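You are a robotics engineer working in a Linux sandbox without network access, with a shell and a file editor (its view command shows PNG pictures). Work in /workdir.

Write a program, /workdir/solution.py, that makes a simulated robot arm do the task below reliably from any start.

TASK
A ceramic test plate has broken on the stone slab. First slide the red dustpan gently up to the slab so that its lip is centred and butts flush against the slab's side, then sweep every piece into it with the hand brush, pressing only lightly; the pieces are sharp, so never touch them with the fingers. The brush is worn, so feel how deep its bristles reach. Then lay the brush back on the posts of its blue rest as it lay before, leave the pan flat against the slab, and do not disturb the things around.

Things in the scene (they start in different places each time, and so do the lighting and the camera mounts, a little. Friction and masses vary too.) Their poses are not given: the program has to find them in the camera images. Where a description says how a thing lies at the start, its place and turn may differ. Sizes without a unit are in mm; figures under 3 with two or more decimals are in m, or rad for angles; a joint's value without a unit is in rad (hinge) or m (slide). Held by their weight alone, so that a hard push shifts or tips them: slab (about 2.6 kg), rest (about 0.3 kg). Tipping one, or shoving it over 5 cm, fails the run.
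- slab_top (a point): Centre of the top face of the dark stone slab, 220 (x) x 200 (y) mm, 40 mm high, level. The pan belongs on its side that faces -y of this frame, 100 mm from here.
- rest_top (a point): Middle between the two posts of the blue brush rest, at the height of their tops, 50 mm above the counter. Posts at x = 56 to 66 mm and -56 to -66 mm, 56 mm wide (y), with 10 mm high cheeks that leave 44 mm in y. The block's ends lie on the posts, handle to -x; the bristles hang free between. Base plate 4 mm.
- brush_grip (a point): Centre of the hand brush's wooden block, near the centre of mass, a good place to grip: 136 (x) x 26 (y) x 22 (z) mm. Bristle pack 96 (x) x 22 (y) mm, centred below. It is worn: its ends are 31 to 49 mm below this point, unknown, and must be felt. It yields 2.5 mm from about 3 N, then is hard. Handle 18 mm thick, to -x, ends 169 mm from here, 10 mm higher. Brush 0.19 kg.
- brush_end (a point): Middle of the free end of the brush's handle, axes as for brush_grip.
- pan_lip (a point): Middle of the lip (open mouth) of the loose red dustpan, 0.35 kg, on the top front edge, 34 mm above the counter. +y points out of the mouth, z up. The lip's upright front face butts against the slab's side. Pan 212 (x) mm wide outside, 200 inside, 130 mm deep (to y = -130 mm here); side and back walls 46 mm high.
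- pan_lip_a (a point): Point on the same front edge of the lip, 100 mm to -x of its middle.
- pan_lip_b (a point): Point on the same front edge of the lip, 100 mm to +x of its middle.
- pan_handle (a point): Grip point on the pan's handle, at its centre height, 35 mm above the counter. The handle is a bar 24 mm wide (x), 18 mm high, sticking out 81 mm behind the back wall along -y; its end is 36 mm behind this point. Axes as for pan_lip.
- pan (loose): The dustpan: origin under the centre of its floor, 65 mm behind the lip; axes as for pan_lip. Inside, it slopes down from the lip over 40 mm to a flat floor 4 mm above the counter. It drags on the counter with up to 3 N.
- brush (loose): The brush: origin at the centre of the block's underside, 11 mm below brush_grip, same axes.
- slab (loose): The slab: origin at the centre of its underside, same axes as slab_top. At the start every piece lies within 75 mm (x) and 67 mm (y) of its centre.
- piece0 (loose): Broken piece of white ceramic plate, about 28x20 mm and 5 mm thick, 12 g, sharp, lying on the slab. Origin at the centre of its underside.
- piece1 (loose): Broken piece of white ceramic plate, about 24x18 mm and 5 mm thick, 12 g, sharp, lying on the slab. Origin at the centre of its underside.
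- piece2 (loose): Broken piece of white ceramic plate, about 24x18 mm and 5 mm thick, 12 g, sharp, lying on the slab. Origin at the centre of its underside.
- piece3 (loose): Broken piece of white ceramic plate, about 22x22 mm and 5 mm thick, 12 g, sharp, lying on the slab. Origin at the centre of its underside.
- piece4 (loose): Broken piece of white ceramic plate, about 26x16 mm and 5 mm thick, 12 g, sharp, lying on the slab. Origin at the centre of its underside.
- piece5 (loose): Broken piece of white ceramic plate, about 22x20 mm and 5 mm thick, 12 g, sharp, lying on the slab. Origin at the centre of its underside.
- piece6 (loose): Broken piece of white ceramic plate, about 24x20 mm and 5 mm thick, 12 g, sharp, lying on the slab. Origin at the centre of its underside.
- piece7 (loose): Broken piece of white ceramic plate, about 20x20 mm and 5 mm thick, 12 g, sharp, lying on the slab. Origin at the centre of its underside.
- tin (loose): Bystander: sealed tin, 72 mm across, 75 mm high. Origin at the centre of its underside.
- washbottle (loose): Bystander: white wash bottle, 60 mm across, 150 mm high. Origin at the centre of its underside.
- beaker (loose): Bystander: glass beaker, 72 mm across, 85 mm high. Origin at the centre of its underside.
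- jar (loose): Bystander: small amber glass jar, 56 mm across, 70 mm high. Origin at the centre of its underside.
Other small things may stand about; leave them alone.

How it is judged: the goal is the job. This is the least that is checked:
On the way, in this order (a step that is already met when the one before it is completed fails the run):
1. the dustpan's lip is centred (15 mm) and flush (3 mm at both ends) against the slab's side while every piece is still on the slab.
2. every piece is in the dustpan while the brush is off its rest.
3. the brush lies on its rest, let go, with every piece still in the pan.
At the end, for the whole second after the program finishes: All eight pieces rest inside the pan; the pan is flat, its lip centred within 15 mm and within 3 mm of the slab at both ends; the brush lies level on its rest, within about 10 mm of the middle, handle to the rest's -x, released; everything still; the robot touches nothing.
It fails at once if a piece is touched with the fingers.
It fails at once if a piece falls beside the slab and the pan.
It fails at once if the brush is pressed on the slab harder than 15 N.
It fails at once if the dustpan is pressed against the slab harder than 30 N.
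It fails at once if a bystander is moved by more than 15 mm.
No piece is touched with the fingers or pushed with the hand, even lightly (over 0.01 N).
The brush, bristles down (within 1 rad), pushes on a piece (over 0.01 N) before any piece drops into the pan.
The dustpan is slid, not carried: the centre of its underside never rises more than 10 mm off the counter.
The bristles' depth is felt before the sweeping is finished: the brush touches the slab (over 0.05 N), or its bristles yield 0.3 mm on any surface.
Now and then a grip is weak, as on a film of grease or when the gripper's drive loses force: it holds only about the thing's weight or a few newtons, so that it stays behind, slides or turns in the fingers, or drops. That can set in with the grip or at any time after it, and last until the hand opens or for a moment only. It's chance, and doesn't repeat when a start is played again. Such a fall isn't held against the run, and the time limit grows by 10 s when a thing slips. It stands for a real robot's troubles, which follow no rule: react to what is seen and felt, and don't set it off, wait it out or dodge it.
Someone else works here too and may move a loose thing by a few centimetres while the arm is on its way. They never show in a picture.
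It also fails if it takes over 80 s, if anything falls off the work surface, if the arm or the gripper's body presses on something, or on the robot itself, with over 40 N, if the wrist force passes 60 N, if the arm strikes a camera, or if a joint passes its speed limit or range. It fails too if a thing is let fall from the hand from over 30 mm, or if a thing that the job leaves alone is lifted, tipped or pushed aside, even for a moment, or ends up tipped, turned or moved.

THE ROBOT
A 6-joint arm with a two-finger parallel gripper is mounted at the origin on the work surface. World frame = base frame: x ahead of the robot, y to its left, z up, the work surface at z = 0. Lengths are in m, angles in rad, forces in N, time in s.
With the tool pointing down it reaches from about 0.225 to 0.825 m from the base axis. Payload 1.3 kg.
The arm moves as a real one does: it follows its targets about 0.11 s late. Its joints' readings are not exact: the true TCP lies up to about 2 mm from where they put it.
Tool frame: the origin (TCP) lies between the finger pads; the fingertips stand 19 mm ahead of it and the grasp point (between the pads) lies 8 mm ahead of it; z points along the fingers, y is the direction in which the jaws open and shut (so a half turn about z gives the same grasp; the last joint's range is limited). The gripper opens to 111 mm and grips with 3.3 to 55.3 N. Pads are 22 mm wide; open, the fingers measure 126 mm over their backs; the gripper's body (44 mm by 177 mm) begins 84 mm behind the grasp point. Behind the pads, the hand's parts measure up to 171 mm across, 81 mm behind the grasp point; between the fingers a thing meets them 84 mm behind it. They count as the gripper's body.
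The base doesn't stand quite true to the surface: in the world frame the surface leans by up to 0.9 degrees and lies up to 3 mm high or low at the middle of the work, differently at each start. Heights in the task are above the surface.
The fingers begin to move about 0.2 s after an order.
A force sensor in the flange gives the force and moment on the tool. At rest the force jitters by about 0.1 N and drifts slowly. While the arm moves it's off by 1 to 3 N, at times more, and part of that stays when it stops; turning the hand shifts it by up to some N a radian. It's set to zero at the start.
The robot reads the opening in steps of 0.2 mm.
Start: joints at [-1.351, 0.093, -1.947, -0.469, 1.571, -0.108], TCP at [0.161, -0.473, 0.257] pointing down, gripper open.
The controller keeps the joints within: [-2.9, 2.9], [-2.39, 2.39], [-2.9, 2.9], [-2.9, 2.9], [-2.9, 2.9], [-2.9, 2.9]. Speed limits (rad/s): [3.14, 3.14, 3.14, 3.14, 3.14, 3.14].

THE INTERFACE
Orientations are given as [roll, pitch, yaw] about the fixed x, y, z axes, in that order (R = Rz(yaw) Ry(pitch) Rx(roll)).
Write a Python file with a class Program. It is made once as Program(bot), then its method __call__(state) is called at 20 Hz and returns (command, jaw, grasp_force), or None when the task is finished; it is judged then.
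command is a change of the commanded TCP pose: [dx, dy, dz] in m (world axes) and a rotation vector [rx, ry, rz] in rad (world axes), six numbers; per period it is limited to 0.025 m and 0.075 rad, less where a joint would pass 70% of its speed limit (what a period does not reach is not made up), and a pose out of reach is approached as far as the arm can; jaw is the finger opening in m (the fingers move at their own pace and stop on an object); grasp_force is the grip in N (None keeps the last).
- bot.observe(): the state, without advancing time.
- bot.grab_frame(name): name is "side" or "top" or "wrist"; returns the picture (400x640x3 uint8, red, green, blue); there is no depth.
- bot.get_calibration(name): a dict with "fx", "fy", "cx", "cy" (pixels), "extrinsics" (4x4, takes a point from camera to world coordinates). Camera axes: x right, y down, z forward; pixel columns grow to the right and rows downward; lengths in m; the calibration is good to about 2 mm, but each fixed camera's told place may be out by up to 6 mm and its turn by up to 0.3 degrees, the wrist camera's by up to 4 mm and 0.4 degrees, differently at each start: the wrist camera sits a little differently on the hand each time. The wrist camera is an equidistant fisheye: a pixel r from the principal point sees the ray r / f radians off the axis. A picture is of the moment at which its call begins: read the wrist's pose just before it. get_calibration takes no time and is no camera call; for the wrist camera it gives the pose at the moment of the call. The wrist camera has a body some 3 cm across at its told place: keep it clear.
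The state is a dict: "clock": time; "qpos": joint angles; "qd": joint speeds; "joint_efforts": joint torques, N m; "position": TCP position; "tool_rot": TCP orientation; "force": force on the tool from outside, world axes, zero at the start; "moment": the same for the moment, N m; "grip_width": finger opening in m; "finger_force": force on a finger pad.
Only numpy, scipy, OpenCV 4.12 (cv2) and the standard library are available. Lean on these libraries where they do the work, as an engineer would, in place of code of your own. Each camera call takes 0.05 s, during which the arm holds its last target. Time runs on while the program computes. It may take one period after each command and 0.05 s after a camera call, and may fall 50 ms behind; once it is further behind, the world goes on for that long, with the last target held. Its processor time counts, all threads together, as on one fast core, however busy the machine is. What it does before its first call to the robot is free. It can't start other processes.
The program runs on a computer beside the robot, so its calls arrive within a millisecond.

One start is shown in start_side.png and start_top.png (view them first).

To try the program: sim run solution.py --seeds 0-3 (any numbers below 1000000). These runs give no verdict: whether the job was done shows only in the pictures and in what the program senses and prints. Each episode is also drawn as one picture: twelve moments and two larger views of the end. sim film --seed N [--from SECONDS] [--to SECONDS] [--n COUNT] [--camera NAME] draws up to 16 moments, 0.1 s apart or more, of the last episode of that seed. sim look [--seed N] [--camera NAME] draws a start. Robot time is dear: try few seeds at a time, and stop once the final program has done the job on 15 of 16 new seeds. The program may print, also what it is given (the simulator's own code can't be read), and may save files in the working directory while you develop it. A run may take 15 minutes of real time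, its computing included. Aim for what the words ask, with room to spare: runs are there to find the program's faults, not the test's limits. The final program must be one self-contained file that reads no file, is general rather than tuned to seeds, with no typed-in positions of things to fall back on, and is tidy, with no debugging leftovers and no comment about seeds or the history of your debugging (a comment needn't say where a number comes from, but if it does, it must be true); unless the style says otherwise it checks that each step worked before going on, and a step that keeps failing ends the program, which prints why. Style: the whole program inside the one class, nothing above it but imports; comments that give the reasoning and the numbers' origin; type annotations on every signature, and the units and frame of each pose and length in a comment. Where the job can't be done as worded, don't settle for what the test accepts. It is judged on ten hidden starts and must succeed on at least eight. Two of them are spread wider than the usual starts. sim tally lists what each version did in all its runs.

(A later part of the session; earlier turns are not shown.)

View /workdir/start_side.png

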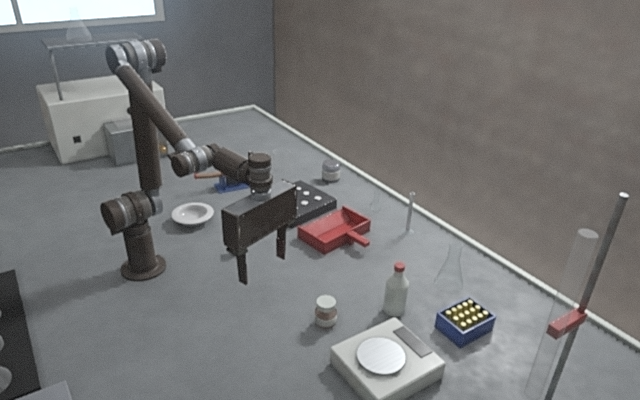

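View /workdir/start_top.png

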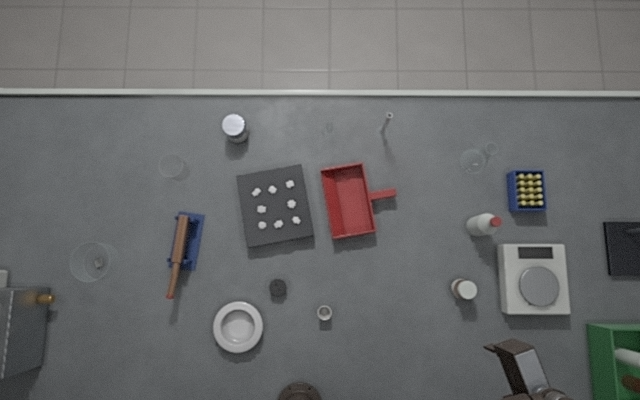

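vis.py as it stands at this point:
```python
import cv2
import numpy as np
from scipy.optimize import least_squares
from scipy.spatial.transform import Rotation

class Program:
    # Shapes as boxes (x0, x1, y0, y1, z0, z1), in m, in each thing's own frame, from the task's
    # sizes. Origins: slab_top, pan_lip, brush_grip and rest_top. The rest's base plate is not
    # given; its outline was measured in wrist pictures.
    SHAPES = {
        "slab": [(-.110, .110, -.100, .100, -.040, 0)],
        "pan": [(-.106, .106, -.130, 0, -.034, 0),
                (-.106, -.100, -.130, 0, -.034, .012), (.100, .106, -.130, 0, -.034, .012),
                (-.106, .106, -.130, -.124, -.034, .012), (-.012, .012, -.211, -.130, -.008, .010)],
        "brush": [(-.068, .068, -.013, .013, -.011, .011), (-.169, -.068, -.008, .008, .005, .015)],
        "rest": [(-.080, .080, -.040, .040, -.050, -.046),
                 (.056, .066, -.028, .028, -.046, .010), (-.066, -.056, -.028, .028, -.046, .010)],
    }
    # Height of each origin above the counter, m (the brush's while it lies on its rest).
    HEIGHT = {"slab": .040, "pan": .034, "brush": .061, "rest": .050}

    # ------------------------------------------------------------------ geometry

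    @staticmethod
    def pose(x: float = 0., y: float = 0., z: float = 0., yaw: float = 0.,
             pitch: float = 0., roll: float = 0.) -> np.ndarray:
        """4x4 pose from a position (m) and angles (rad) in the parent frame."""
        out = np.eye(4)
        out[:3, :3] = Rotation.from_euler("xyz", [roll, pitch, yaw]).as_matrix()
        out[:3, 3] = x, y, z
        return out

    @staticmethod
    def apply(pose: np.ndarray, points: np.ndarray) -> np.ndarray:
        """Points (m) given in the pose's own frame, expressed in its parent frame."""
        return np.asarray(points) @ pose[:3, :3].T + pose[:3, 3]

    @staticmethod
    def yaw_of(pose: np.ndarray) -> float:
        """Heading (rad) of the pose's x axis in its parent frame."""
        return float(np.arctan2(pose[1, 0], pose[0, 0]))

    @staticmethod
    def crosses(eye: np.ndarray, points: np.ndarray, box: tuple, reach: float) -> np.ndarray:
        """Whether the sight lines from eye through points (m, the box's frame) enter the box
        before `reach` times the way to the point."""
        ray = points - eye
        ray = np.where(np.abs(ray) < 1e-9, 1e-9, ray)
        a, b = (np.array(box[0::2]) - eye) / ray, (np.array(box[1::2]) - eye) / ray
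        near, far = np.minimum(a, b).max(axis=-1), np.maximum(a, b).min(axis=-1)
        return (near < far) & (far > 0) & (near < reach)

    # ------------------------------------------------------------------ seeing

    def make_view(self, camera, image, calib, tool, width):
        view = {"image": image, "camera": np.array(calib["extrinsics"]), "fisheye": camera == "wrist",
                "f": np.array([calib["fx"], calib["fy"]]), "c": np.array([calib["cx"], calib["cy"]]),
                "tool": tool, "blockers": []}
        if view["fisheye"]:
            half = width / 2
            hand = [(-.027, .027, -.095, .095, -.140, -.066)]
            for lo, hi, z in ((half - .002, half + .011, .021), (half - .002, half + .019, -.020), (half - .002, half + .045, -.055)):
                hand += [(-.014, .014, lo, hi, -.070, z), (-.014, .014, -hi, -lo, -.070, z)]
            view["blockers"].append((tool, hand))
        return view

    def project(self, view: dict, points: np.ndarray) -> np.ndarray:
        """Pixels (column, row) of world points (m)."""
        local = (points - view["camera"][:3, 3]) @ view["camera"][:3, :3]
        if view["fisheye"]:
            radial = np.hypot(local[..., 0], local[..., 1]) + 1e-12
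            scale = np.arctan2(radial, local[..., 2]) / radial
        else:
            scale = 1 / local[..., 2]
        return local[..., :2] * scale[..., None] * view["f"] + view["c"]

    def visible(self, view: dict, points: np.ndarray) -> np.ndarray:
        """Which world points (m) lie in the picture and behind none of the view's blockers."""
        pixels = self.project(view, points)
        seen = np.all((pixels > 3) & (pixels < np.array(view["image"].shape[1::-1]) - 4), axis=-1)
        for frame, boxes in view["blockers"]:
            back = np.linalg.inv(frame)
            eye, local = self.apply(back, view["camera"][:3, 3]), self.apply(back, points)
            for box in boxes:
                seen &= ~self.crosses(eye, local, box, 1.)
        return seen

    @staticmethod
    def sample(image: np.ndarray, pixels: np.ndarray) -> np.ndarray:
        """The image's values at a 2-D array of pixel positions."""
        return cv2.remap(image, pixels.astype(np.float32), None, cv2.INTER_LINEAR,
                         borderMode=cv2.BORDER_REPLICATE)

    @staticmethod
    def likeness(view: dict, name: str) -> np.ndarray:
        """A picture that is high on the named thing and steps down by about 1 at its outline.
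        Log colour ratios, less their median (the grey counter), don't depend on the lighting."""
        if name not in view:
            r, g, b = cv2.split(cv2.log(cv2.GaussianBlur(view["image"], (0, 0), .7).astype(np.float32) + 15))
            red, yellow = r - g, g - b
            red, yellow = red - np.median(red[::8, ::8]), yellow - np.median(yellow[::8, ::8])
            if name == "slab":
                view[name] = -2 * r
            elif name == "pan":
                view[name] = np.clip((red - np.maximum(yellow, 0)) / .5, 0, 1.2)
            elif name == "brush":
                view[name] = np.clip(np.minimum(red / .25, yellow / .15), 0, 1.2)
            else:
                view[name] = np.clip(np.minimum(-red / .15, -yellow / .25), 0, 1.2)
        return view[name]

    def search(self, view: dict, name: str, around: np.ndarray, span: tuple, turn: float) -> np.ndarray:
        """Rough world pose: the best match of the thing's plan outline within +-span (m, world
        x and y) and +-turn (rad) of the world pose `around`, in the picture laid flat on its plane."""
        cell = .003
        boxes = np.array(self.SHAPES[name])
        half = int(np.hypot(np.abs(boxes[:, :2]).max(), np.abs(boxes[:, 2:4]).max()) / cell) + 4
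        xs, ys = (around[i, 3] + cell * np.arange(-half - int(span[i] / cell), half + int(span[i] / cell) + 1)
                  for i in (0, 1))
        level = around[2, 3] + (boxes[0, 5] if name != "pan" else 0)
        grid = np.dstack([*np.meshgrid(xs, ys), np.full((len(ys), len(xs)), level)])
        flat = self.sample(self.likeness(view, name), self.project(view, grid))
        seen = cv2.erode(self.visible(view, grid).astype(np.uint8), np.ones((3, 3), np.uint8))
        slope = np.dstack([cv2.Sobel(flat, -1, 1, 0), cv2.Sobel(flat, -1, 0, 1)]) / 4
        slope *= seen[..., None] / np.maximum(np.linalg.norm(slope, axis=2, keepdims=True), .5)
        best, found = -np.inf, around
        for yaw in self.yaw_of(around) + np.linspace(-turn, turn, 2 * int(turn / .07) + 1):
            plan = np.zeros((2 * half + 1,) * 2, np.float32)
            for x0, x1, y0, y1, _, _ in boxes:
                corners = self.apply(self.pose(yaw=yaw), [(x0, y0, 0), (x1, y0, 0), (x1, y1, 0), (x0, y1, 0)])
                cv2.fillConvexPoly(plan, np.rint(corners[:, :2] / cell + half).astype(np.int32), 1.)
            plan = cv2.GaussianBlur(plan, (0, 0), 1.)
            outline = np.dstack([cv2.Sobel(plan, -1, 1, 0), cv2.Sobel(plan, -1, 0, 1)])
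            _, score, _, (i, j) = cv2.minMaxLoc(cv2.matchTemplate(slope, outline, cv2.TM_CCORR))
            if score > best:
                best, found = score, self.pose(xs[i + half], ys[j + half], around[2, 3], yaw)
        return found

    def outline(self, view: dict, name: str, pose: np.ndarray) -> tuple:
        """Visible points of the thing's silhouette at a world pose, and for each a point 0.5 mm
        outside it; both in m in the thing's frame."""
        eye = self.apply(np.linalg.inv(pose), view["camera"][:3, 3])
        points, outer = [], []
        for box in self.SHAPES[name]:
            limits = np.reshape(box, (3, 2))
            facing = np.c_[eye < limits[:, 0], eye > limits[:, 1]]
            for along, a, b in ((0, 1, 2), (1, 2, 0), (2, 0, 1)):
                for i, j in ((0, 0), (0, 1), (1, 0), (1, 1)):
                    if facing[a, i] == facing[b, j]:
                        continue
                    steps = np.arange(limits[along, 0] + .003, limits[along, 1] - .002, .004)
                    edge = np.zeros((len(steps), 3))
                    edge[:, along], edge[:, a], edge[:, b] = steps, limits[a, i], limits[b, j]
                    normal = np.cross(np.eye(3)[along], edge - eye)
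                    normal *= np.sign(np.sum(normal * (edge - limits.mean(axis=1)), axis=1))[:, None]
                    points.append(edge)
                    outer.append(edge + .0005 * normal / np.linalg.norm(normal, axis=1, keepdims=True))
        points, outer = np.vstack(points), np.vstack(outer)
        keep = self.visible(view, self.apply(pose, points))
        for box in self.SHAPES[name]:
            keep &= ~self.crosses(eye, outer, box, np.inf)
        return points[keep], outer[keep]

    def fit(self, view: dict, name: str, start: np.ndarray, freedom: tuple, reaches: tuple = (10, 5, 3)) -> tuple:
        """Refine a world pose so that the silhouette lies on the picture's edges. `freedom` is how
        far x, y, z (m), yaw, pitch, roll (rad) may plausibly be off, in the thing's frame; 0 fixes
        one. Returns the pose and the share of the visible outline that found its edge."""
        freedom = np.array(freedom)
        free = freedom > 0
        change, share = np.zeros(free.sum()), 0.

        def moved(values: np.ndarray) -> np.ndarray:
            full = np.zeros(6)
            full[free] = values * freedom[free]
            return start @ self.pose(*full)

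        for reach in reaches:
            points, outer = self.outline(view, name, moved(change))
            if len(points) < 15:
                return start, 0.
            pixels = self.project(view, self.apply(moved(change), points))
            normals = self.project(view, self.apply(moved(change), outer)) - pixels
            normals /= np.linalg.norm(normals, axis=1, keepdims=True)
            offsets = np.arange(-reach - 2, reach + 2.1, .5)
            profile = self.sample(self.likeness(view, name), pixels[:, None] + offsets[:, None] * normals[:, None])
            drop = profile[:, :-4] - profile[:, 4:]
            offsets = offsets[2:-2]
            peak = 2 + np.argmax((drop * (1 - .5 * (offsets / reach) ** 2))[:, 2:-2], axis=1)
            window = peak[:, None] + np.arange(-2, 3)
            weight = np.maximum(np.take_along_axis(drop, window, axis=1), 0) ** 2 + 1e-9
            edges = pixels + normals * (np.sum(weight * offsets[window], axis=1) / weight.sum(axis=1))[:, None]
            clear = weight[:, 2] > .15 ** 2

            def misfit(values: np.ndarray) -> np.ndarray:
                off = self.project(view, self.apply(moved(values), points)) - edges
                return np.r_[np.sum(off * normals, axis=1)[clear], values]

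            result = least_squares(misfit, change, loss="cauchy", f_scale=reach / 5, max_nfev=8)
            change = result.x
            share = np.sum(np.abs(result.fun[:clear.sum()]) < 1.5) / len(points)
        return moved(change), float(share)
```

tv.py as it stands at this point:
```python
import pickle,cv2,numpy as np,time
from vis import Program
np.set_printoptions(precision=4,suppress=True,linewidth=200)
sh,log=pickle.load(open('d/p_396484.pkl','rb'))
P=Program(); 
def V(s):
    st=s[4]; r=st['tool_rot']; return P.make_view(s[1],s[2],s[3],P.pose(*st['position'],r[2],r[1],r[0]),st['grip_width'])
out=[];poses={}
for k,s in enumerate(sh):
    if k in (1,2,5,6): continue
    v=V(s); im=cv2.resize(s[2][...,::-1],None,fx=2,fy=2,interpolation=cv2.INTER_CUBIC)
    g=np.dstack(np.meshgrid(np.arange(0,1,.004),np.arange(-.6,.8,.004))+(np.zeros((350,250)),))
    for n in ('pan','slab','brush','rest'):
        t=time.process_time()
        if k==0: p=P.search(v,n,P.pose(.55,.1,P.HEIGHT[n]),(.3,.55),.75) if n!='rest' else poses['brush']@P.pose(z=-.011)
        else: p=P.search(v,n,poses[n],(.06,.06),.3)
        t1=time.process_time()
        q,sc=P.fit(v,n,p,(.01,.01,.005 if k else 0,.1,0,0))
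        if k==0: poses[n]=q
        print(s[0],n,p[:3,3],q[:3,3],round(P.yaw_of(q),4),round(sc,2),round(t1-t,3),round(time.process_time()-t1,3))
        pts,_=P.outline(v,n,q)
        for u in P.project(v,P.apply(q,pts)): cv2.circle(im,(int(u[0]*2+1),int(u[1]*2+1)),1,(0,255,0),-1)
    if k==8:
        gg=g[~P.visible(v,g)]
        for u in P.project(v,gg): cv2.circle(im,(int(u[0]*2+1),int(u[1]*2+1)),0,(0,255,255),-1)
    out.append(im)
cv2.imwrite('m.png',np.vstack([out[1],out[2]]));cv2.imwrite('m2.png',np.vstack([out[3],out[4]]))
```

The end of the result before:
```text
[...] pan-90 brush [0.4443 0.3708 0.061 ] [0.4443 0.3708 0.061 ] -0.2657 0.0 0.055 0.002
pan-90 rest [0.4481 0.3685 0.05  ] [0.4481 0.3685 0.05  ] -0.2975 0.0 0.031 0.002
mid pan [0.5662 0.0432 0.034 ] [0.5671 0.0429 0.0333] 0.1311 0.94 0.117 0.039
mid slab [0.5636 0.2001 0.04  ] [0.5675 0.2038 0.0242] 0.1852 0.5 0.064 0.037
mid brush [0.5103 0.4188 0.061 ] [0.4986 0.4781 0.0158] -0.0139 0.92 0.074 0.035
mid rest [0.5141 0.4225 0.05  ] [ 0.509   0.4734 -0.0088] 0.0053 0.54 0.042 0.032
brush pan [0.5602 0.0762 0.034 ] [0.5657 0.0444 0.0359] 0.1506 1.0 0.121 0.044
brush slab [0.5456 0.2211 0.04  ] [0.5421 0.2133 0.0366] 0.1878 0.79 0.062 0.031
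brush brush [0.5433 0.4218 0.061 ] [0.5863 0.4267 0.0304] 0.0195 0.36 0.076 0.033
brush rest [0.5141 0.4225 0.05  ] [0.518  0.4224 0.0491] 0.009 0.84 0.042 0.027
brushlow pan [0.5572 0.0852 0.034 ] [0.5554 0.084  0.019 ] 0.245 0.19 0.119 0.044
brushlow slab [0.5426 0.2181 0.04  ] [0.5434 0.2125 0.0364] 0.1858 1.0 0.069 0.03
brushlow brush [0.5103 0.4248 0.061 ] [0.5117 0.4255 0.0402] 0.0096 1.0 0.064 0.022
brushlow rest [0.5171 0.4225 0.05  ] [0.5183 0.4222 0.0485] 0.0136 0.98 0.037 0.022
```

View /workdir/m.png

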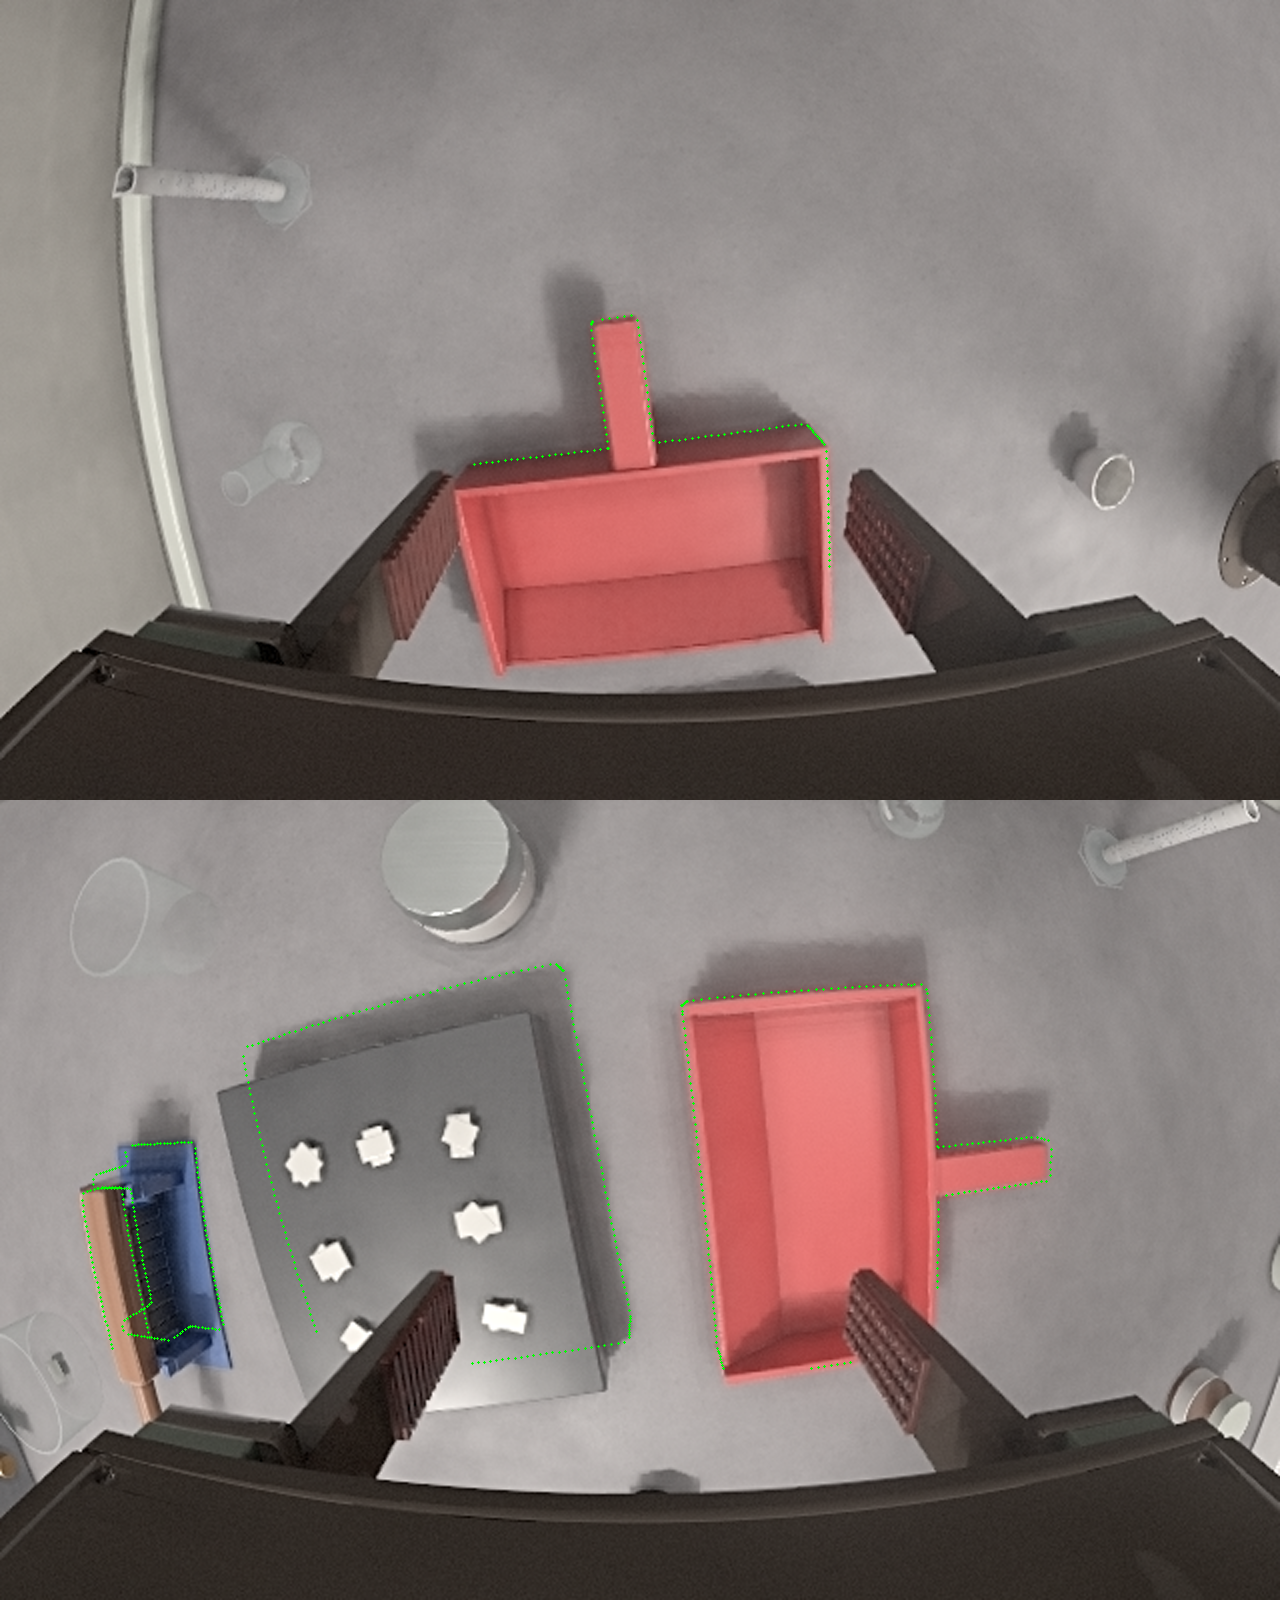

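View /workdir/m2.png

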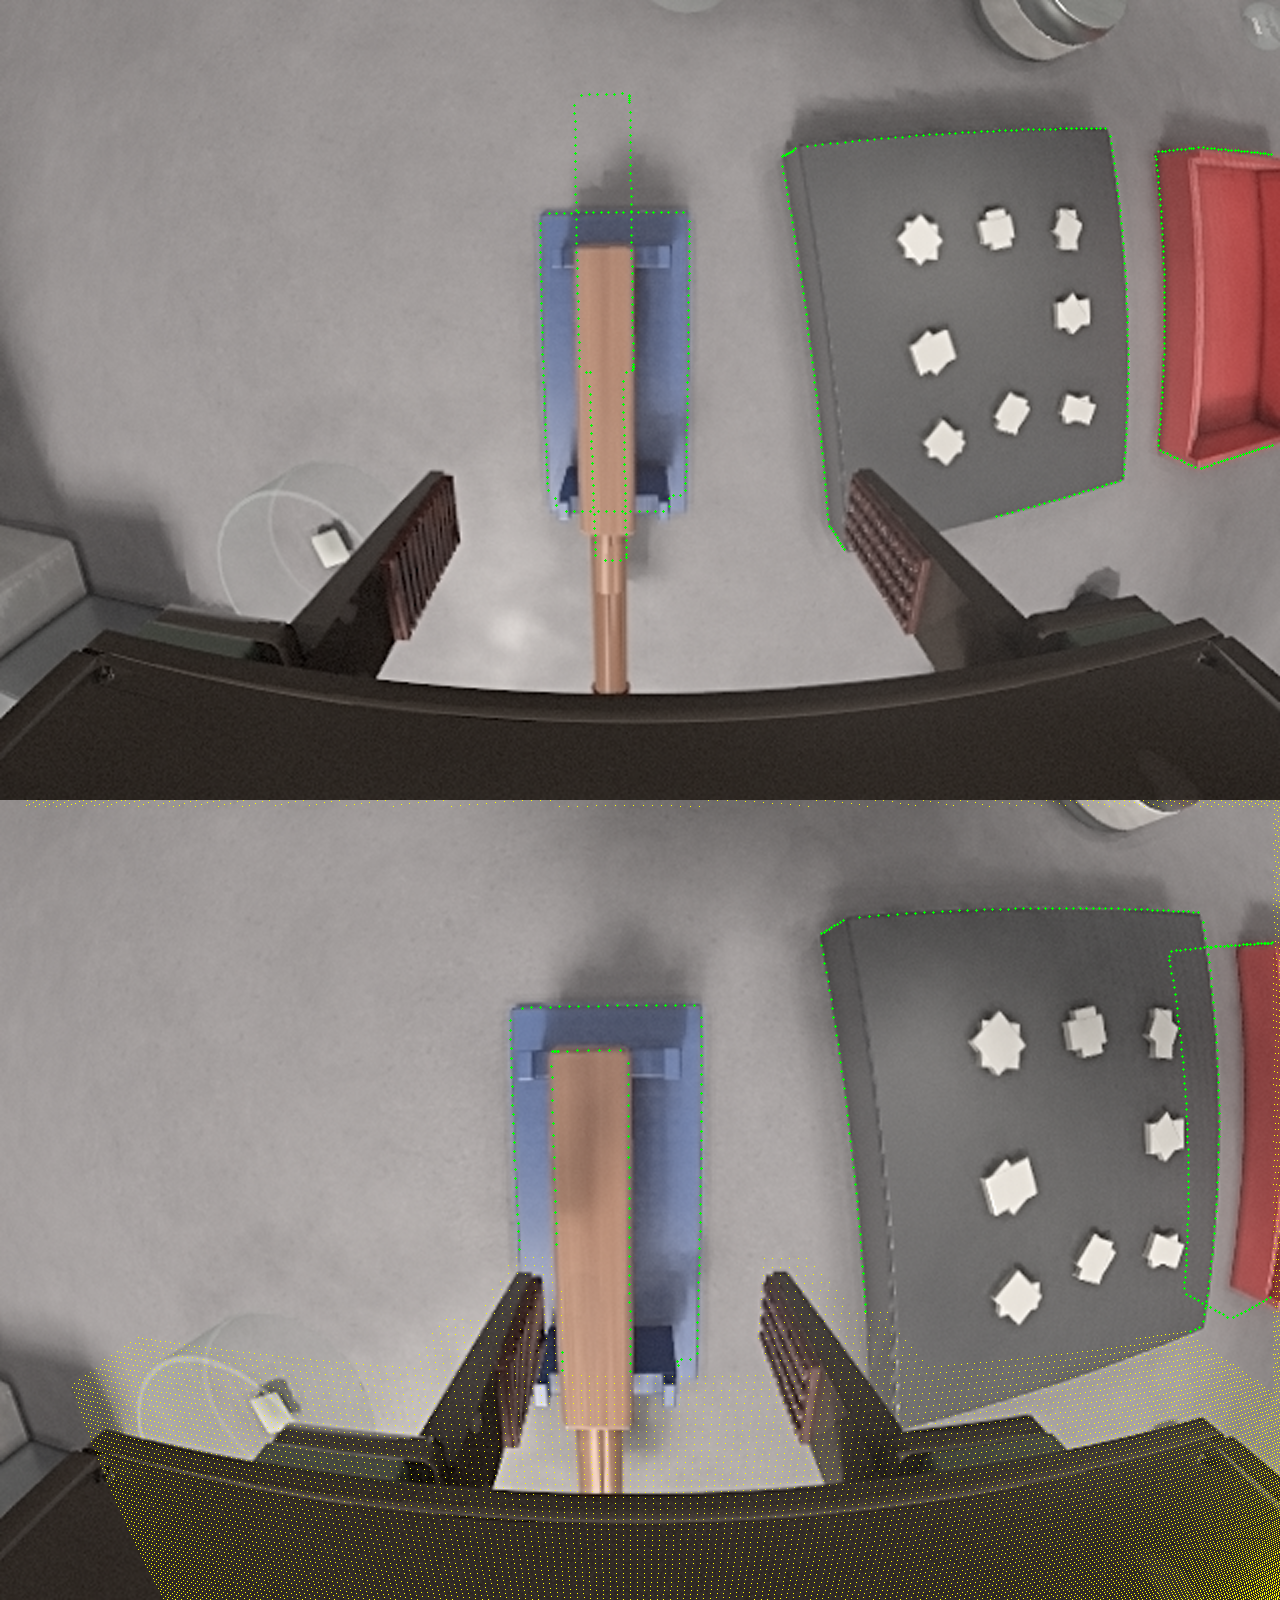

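```bash
cd /workdir; python3 -c "
import pickle,cv2,numpy as np
np.set_printoptions(linewidth=250)
sh,log=pickle.load(open('d/p_396484.pkl','rb'))
im=sh[8][2]; print(im[170,252:282].T); print(im[170,306:322].T); print(im[116:132,296].T)
im=sh[4][2]; print(im[85:125,230].T); print(im[200,270:320].T)
a=cv2.resize(sh[0][2][150:300,130:380,::-1],None,fx=5,fy=5,interpolation=cv2.INTER_CUBIC)
b=cv2.resize(sh[4][2][90:240,90:340,::-1],None,fx=5,fy=5,interpolation=cv2.INTER_CUBIC)
cv2.imwrite('m.png',np.vstack([a,b]))"
```

View /workdir/m.png

```text
[[152 152 154 154 142 121 124 121 120 118 116 115 116 116 118 117 115 115 112 115 115 123 137 145 152 159 167 165 165 164]
 [147 148 151 154 146 128 135 134 134 133 131 129 131 130 133 132 130 130 126 127 124 125 130 128 126 127 131 128 128 127]
 [147 150 156 163 162 152 165 168 170 170 168 167 169 168 171 170 167 167 163 163 155 150 145 132 120 114 114 110 109 108]]
[[166 167 170 171 172 171 162 151 138 123  92  72  71  70  73  75]
 [128 128 131 133 133 134 127 120 113 106  82  69  72  73  77  80]
 [109 109 112 113 114 116 110 107 107 106  89  82  89  92  97 101]]
[[ 76  76  79  82  81  85 100 112 117 124 147 153 159 157 156 155]
 [ 82  83  85  87  85  85  94  99  96  97 115 119 123 121 120 119]
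 [105 106 108 109 104 100 104 101  92  88 102 104 107 104 103 102]]
[[159 161 163 159 157 155 150 134 128 128 125 122 120 119 117 108 111 109 108 106 108 102 106 103 101 100  99  96  95 117 115 115 115 114 113 114 113 114 118 114]
 [154 156 159 154 152 150 146 129 124 124 121 118 116 115 113 105 107 105 104 102 104  99 102  99  98  97  96  94  93 116 114 114 114 113 112 112 112 112 117 113]
 [153 155 157 153 151 149 144 128 123 123 120 117 115 114 112 104 106 104 103 101 103  98 101  98  97  96  95  93  92 115 113 113 113 112 111 112 111 112 116 112]]
[[128 128 128 125 127 129 127 127 129 127 131 120  97  77  83  85  78  79  80  87  86  92  95 100 101 101 106 108 110 113 111 116 120 126 143 157 159 166 168 171 169 171 169 174 176 175 175 174 175 175]
 [126 126 126 122 125 127 124 125 127 125 128 117  93  73  79  81  73  74  75  82  81  86  90  94  95  95 100 102 104 107 105 110 114 119 136 150 152 159 161 164 162 164 162 167 168 168 167 167 168 168]
 [125 125 125 121 124 125 123 124 125 124 127 116  92  72  77  80  72  73  74  81  80  85  89  93  94  94  99 101 103 106 104 109 113 118 135 148 151 157 159 162 160 162 161 165 167 166 166 166 167 166]]
```

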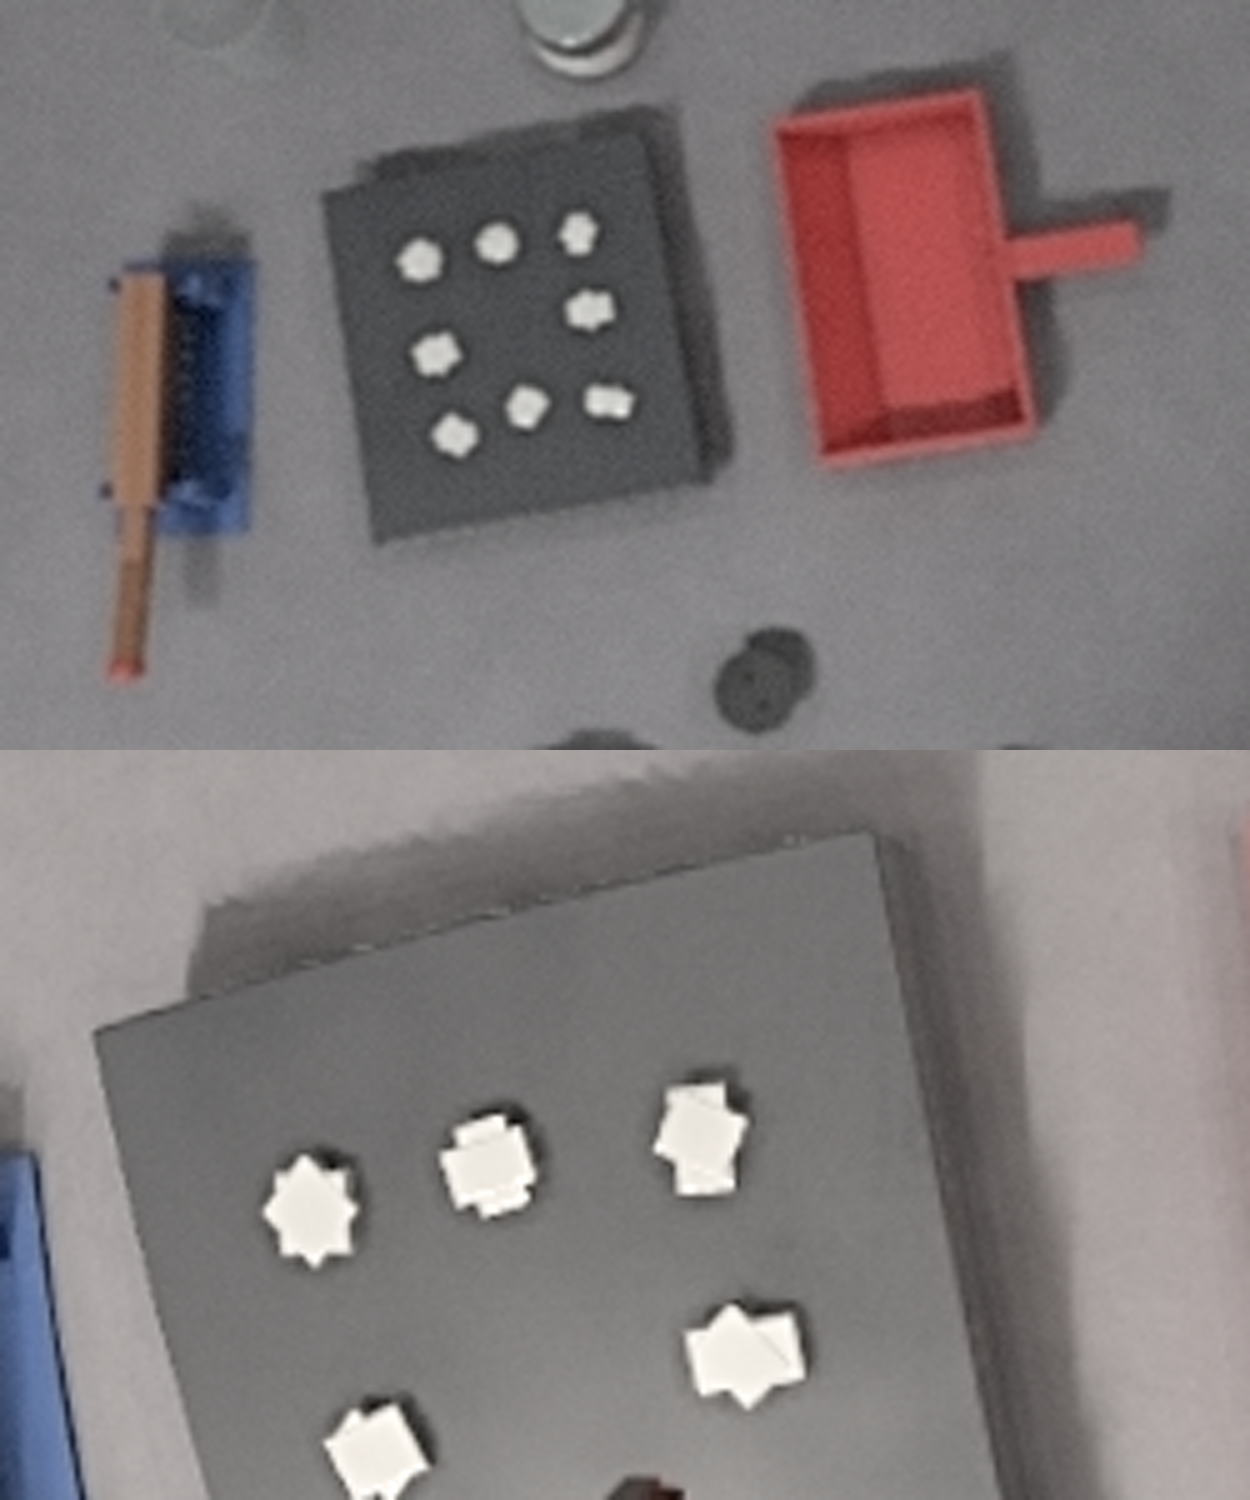

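```bash
cd /workdir; python3 - <<'E'
s=open('vis.py').read()
a=s.index("    @staticmethod\n    def likeness")
new='''    @staticmethod
    def likeness(view: dict, name: str) -> np.ndarray:
        """A picture that steps by about 1 at the named thing's edges. Log colour ratios, less
        their median (the grey counter), don't depend on the lighting. The grey slab is known by
        the sharpness of its edges instead: its shadow is as dark as itself, but soft."""
        if name not in view:
            r, g, b = cv2.split(cv2.log(view["image"].astype(np.float32) + 15))
            red, yellow = (cv2.GaussianBlur(c - np.median(c[::8, ::8]), (0, 0), .7) for c in (r - g, g - b))
            if name == "slab":
                grey = r + g + b
                view[name] = 3 * (cv2.GaussianBlur(grey, (0, 0), .5) - cv2.GaussianBlur(grey, (0, 0), 1.5))
            elif name == "pan":
                view[name] = np.clip((red - np.maximum(yellow, 0)) / .5, 0, 1)
            elif name == "brush":
                view[name] = np.clip(np.minimum(red / .2, yellow / .13), 0, 1)
            else:
                view[name] = np.clip(np.minimum(-red / .12, -yellow / .2), 0, 1)
        return view[name]

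    def outline(self, eye: np.ndarray, name: str) -> tuple:
        """Points on the thing's silhouette as seen from `eye` (for the slab, on all of its top's
        rim too), and for each a point 0.5 mm outside it. All in m, in the thing's frame."""
        points, outer = [], []
        for box in self.SHAPES[name]:
            limits = np.reshape(box, (3, 2))
            facing = np.c_[eye < limits[:, 0], eye > limits[:, 1]]
            for along, a, b in ((0, 1, 2), (1, 0, 2), (2, 0, 1)):
                for i, j in ((0, 0), (0, 1), (1, 0), (1, 1)):
                    if facing[a, i] == facing[b, j] and not (name == "slab" and b == 2 and j == 1):
                        continue
                    steps = np.arange(limits[along, 0] + .003, limits[along, 1] - .002, .003)
                    edge = np.zeros((len(steps), 3))
                    edge[:, along], edge[:, a], edge[:, b] = steps, limits[a, i], limits[b, j]
                    away = np.zeros(3)
                    away[a], away[b] = 2 * i - 1, 2 * j - 1
                    points.append(edge)
                    outer.append(edge + .0005 * away)
        points, outer = np.vstack(points), np.vstack(outer)
        keep = np.ones(len(points), bool)
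        if name != "slab":
            for box in self.SHAPES[name]:
                keep &= ~self.crosses(eye, outer, box, np.inf)
        return points[keep], outer[keep]

    def search(self, view: dict, name: str, around: np.ndarray, span: tuple, turn: float) -> np.ndarray:
        """Rough world pose: the best match of the thing's outline within +-span (m, world x and y)
        and +-turn (rad) of the world pose `around`, in the picture laid flat at that height."""
        cell, eye = .003, view["camera"][:3, 3]
        plans = []
        for change in np.linspace(-turn, turn, 2 * int(turn / .05) + 1):
            pose = self.pose(yaw=change)
            pose[:3, :3], pose[:3, 3] = pose[:3, :3] @ around[:3, :3], around[:3, 3]
            rays = self.apply(pose, self.outline(self.apply(np.linalg.inv(pose), eye), name)[0]) - eye
            flat = eye + rays * (around[2, 3] - eye[2]) / rays[:, 2:] - around[:3, 3]
            plans.append((pose, np.rint(flat[:, :2] / cell).astype(int)))
        cells = np.vstack([plan for _, plan in plans])
        low, high, slack = cells.min(axis=0), cells.max(axis=0), (np.array(span) / cell).astype(int)
        xs, ys = (around[i, 3] + cell * np.arange(low[i] - slack[i], high[i] + slack[i] + 1) for i in (0, 1))
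        grid = np.dstack([*np.meshgrid(xs, ys), np.full((len(ys), len(xs)), around[2, 3])])
        picture = self.likeness(view, name)
        steep = cv2.magnitude(cv2.Sobel(picture, -1, 1, 0), cv2.Sobel(picture, -1, 0, 1)) / 4
        steep = cv2.GaussianBlur(np.clip(steep - .15, 0, .4), (0, 0), 1.)
        steep = self.sample(steep, self.project(view, grid)) * self.visible(view, grid)
        steep = cv2.GaussianBlur(steep, (0, 0), .7)
        best, found = -np.inf, around
        for pose, plan in plans:
            score = sum(steep[j:j + 2 * slack[1] + 1, i:i + 2 * slack[0] + 1] for i, j in plan - low)
            _, top, _, place = cv2.minMaxLoc(score)
            if top > best:
                best, found = top, self.pose(*(cell * (np.array(place) - slack))) @ pose
        return found

    def fit(self, view: dict, name: str, start: np.ndarray, freedom: tuple, reaches: tuple = (7, 4, 3)) -> tuple:
        """Refine a world pose so that the outline lies on the picture's edges, looked for within
        each of `reaches` (pixels) in turn. `freedom` is how far x, y, z (m), yaw, pitch, roll (rad)
        may plausibly be off, in the thing's frame; 0 fixes one. Returns the pose and the share of
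        the visible outline that found its edge."""
        freedom = np.array(freedom)
        free = freedom > 0
        change, share = np.zeros(free.sum()), 0.
        colours = view["image"].astype(np.float32)

        def moved(values: np.ndarray) -> np.ndarray:
            full = np.zeros(6)
            full[free] = values * freedom[free]
            return start @ self.pose(*full)

        for reach in reaches:
            pose = moved(change)
            points, outer = self.outline(self.apply(np.linalg.inv(pose), view["camera"][:3, 3]), name)
            seen = self.visible(view, self.apply(pose, points))
            if seen.sum() < 25:
                return start, 0.
            # Neighbouring points give an edge's direction in the picture; `outer` says which side is out.
            along = (np.abs(outer - points) < 1e-9) * .0005
            points, pixels, ahead, outside = points[seen], *(
                self.project(view, self.apply(pose, p[seen])) for p in (points, points + along, outer))
            normals = (ahead - pixels)[:, ::-1] * (1, -1)
            normals /= np.linalg.norm(normals, axis=1, keepdims=True) + 1e-12
            normals *= np.where(np.sum((outside - pixels) * normals, axis=1) < 0, -1, 1)[:, None]
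            offsets = np.arange(-reach - 3, reach + 3.1, .5)
            across = pixels[:, None] + offsets[:, None] * normals[:, None]
            profile, colour = self.sample(self.likeness(view, name), across), self.sample(colours, across)
            drop, offsets = profile[:, :-4] - profile[:, 4:], offsets[2:-2]
            drop = np.abs(drop) if name == "slab" else drop
            peak = 4 + np.argmax((drop * (1 - .5 * (offsets / reach) ** 2))[:, 4:-4], axis=1)
            clear = drop[np.arange(len(peak)), peak] > .25
            # The clipped likeness finds the edge; the plain colours place it without bias.
            window = peak[:, None] + np.arange(-4, 5)
            contrast = np.sum((colour[:, 1:-3] - colour[:, 3:-1]) ** 2, axis=2)
            weight = np.take_along_axis(contrast, window, axis=1) ** 2 + 1e-9
            edges = pixels + normals * (np.sum(weight * offsets[window], axis=1) / weight.sum(axis=1))[:, None]

            def misfit(values: np.ndarray) -> np.ndarray:
                off = self.project(view, self.apply(moved(values), points)) - edges
                return np.r_[np.sum(off * normals, axis=1)[clear], values]

            result = least_squares(misfit, change, loss="soft_l1", f_scale=reach / 8, max_nfev=6)
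            change = result.x
            share = np.sum(np.abs(result.fun[:clear.sum()]) < 1.5) / len(points)
        return moved(change), float(share)
'''
s=s[:a]+new
s=s.replace("hand = [(-.027, .027, -.095, .095, -.140, -.066)]","hand = [(-.025, .025, -.095, .095, -.140, -.076)]")
s=s.replace("(half - .002, half + .045, -.055)","(half - .002, half + .045, -.064)").replace("-.070, z","-.080, z")
s=s.replace("(-.169, -.068, -.008, .008, .005, .015)","(-.100, -.068, -.008, .008, .002, .008),\n                  (-.169, -.100, -.0085, .0085, .006, .014)")
open('vis.py','w').write(s)
t=open('tv.py').read()
t=t.replace("pts,_=P.outline(v,n,q)","pts,_=P.outline(P.apply(np.linalg.inv(q),v['camera'][:3,3]),n); pts=pts[P.visible(v,P.apply(q,pts))]")
t=t.replace("        t1=","        if k==0: p=P.search(v,n,p,(.03,.03),.1)\n        t1=")
open('tv.py','w').write(t)
E
OMP_NUM_THREADS=1 OPENBLAS_NUM_THREADS=1 python3 tv.py
```

View /workdir/m2.png

```text
start pan [0.565 0.046 0.034] [0.5722 0.0475 0.034 ] 0.1037 0.78 0.58 0.032
start slab [0.544 0.217 0.04 ] [0.5436 0.2203 0.04  ] 0.174 0.75 0.479 0.023
start brush [0.52  0.433 0.061] [0.5098 0.4318 0.061 ] 0.0384 0.67 0.267 0.023
start rest [0.5068 0.4258 0.05  ] [0.5079 0.4261 0.05  ] 0.0088 0.41 0.019 0.023
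pan-90 pan [0.5752 0.0445 0.034 ] [0.5727 0.0482 0.0217] 0.1242 0.67 0.084 0.041
pan-90 slab [0.5226 0.1603 0.04  ] [0.5226 0.1603 0.04  ] 0.474 0.0 0.071 0.011
pan-90 brush [0.4498 0.3718 0.061 ] [0.4498 0.3718 0.061 ] -0.2616 0.0 0.044 0.002
pan-90 rest [0.4479 0.3661 0.05  ] [0.4479 0.3661 0.05  ] -0.2912 0.0 0.047 0.003
mid pan [0.5632 0.0415 0.034 ] [0.5645 0.0425 0.0309] 0.1413 0.85 0.072 0.035
mid slab [0.5406 0.2173 0.04  ] [0.541  0.218  0.0364] 0.1716 0.78 0.062 0.036
mid brush [0.5098 0.4288 0.061 ] [0.5063 0.4448 0.0455] -0.0004 0.84 0.041 0.019
mid rest [0.5169 0.4261 0.05  ] [0.5194 0.4137 0.0657] -0.0076 0.41 0.027 0.017
brush pan [0.5632 0.0445 0.034 ] [0.5651 0.0424 0.0331] 0.1501 1.0 0.055 0.017
brush slab [0.5436 0.2143 0.04  ] [0.542  0.213  0.0365] 0.1868 0.98 0.045 0.021
brush brush [0.5098 0.4258 0.061 ] [0.5111 0.425  0.0483] 0.008 0.96 0.03 0.015
brush rest [0.5169 0.4231 0.05  ] [0.5181 0.4222 0.0501] 0.0133 0.81 0.022 0.014
brushlow pan [0.5662 0.0445 0.034 ] [0.5656 0.0428 0.0334] 0.1589 1.0 0.053 0.015
brushlow slab [0.5436 0.2143 0.04  ] [0.543  0.2129 0.0378] 0.1839 0.97 0.038 0.016
brushlow brush [0.5098 0.4228 0.061 ] [0.5113 0.4246 0.0535] 0.0059 0.97 0.028 0.017
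brushlow rest [0.5169 0.4231 0.05  ] [0.5185 0.4221 0.0499] 0.0082 0.85 0.033 0.015
```

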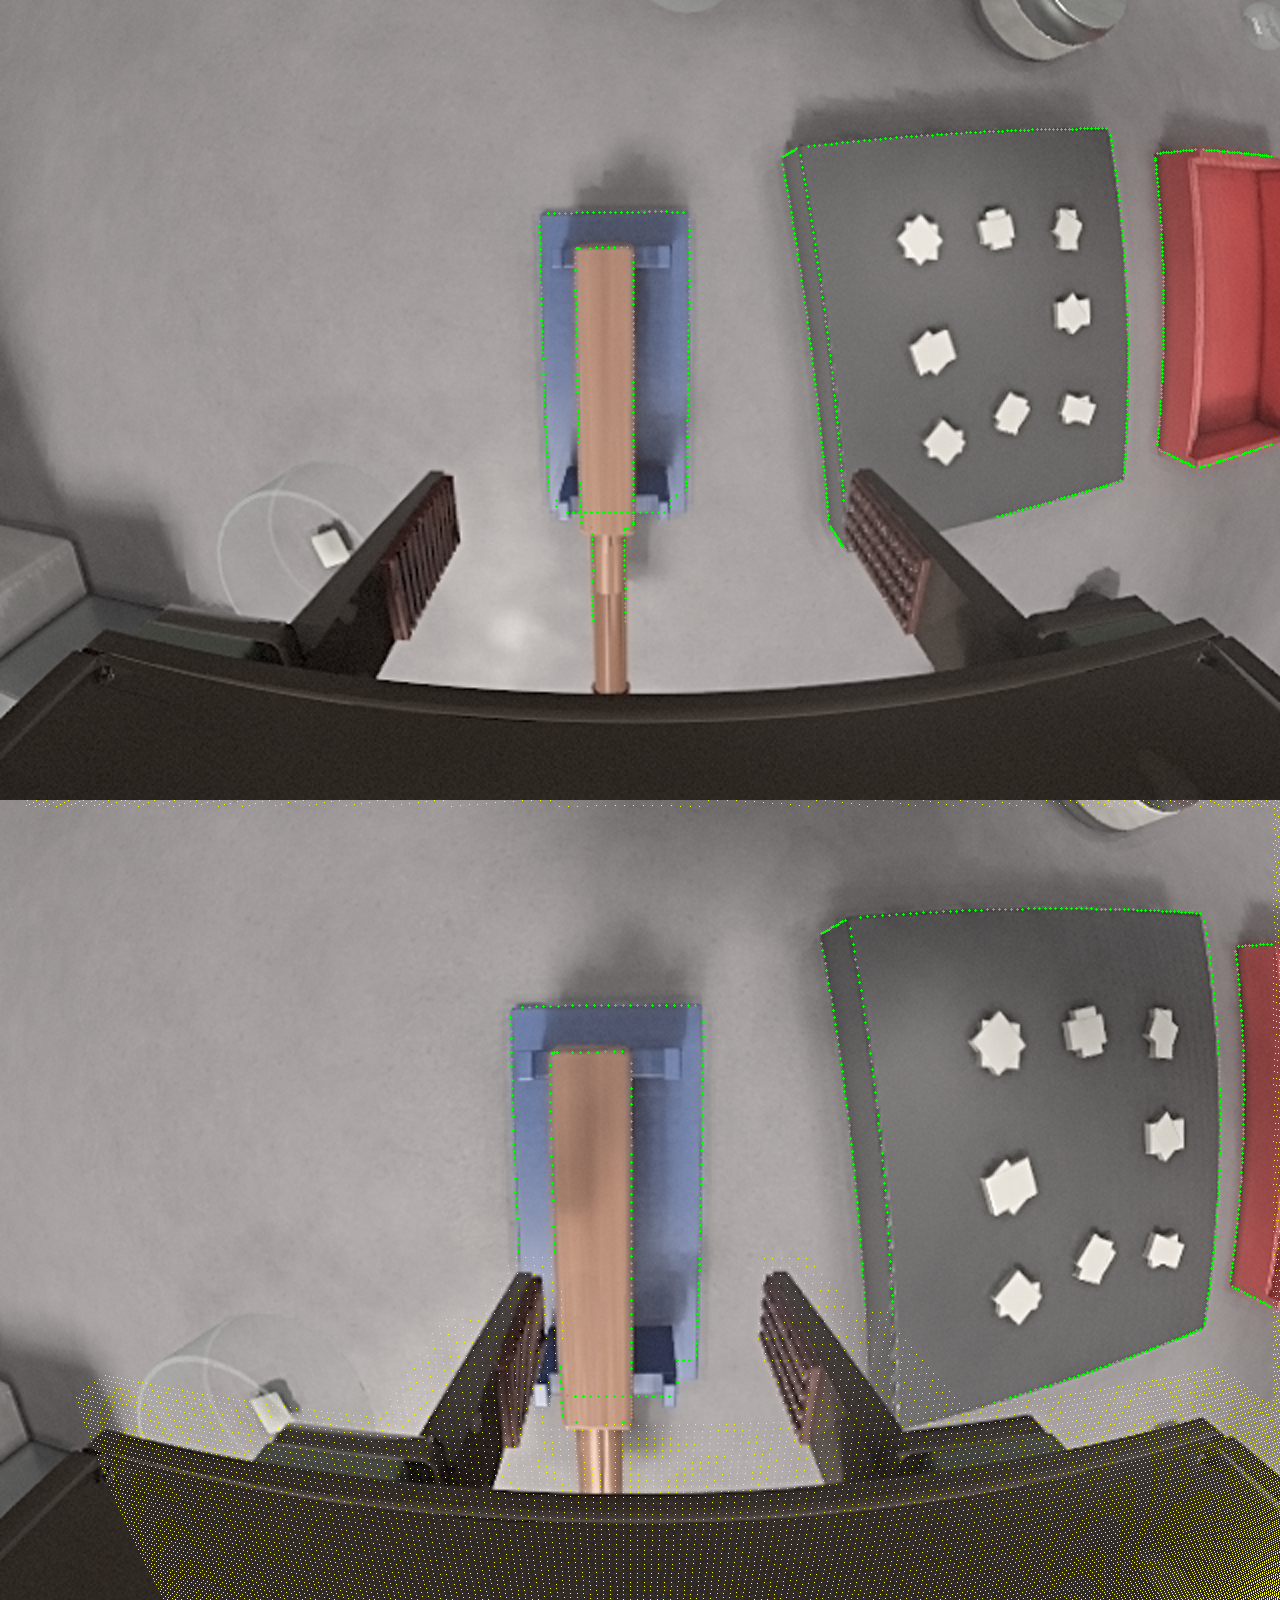

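View /workdir/m.png

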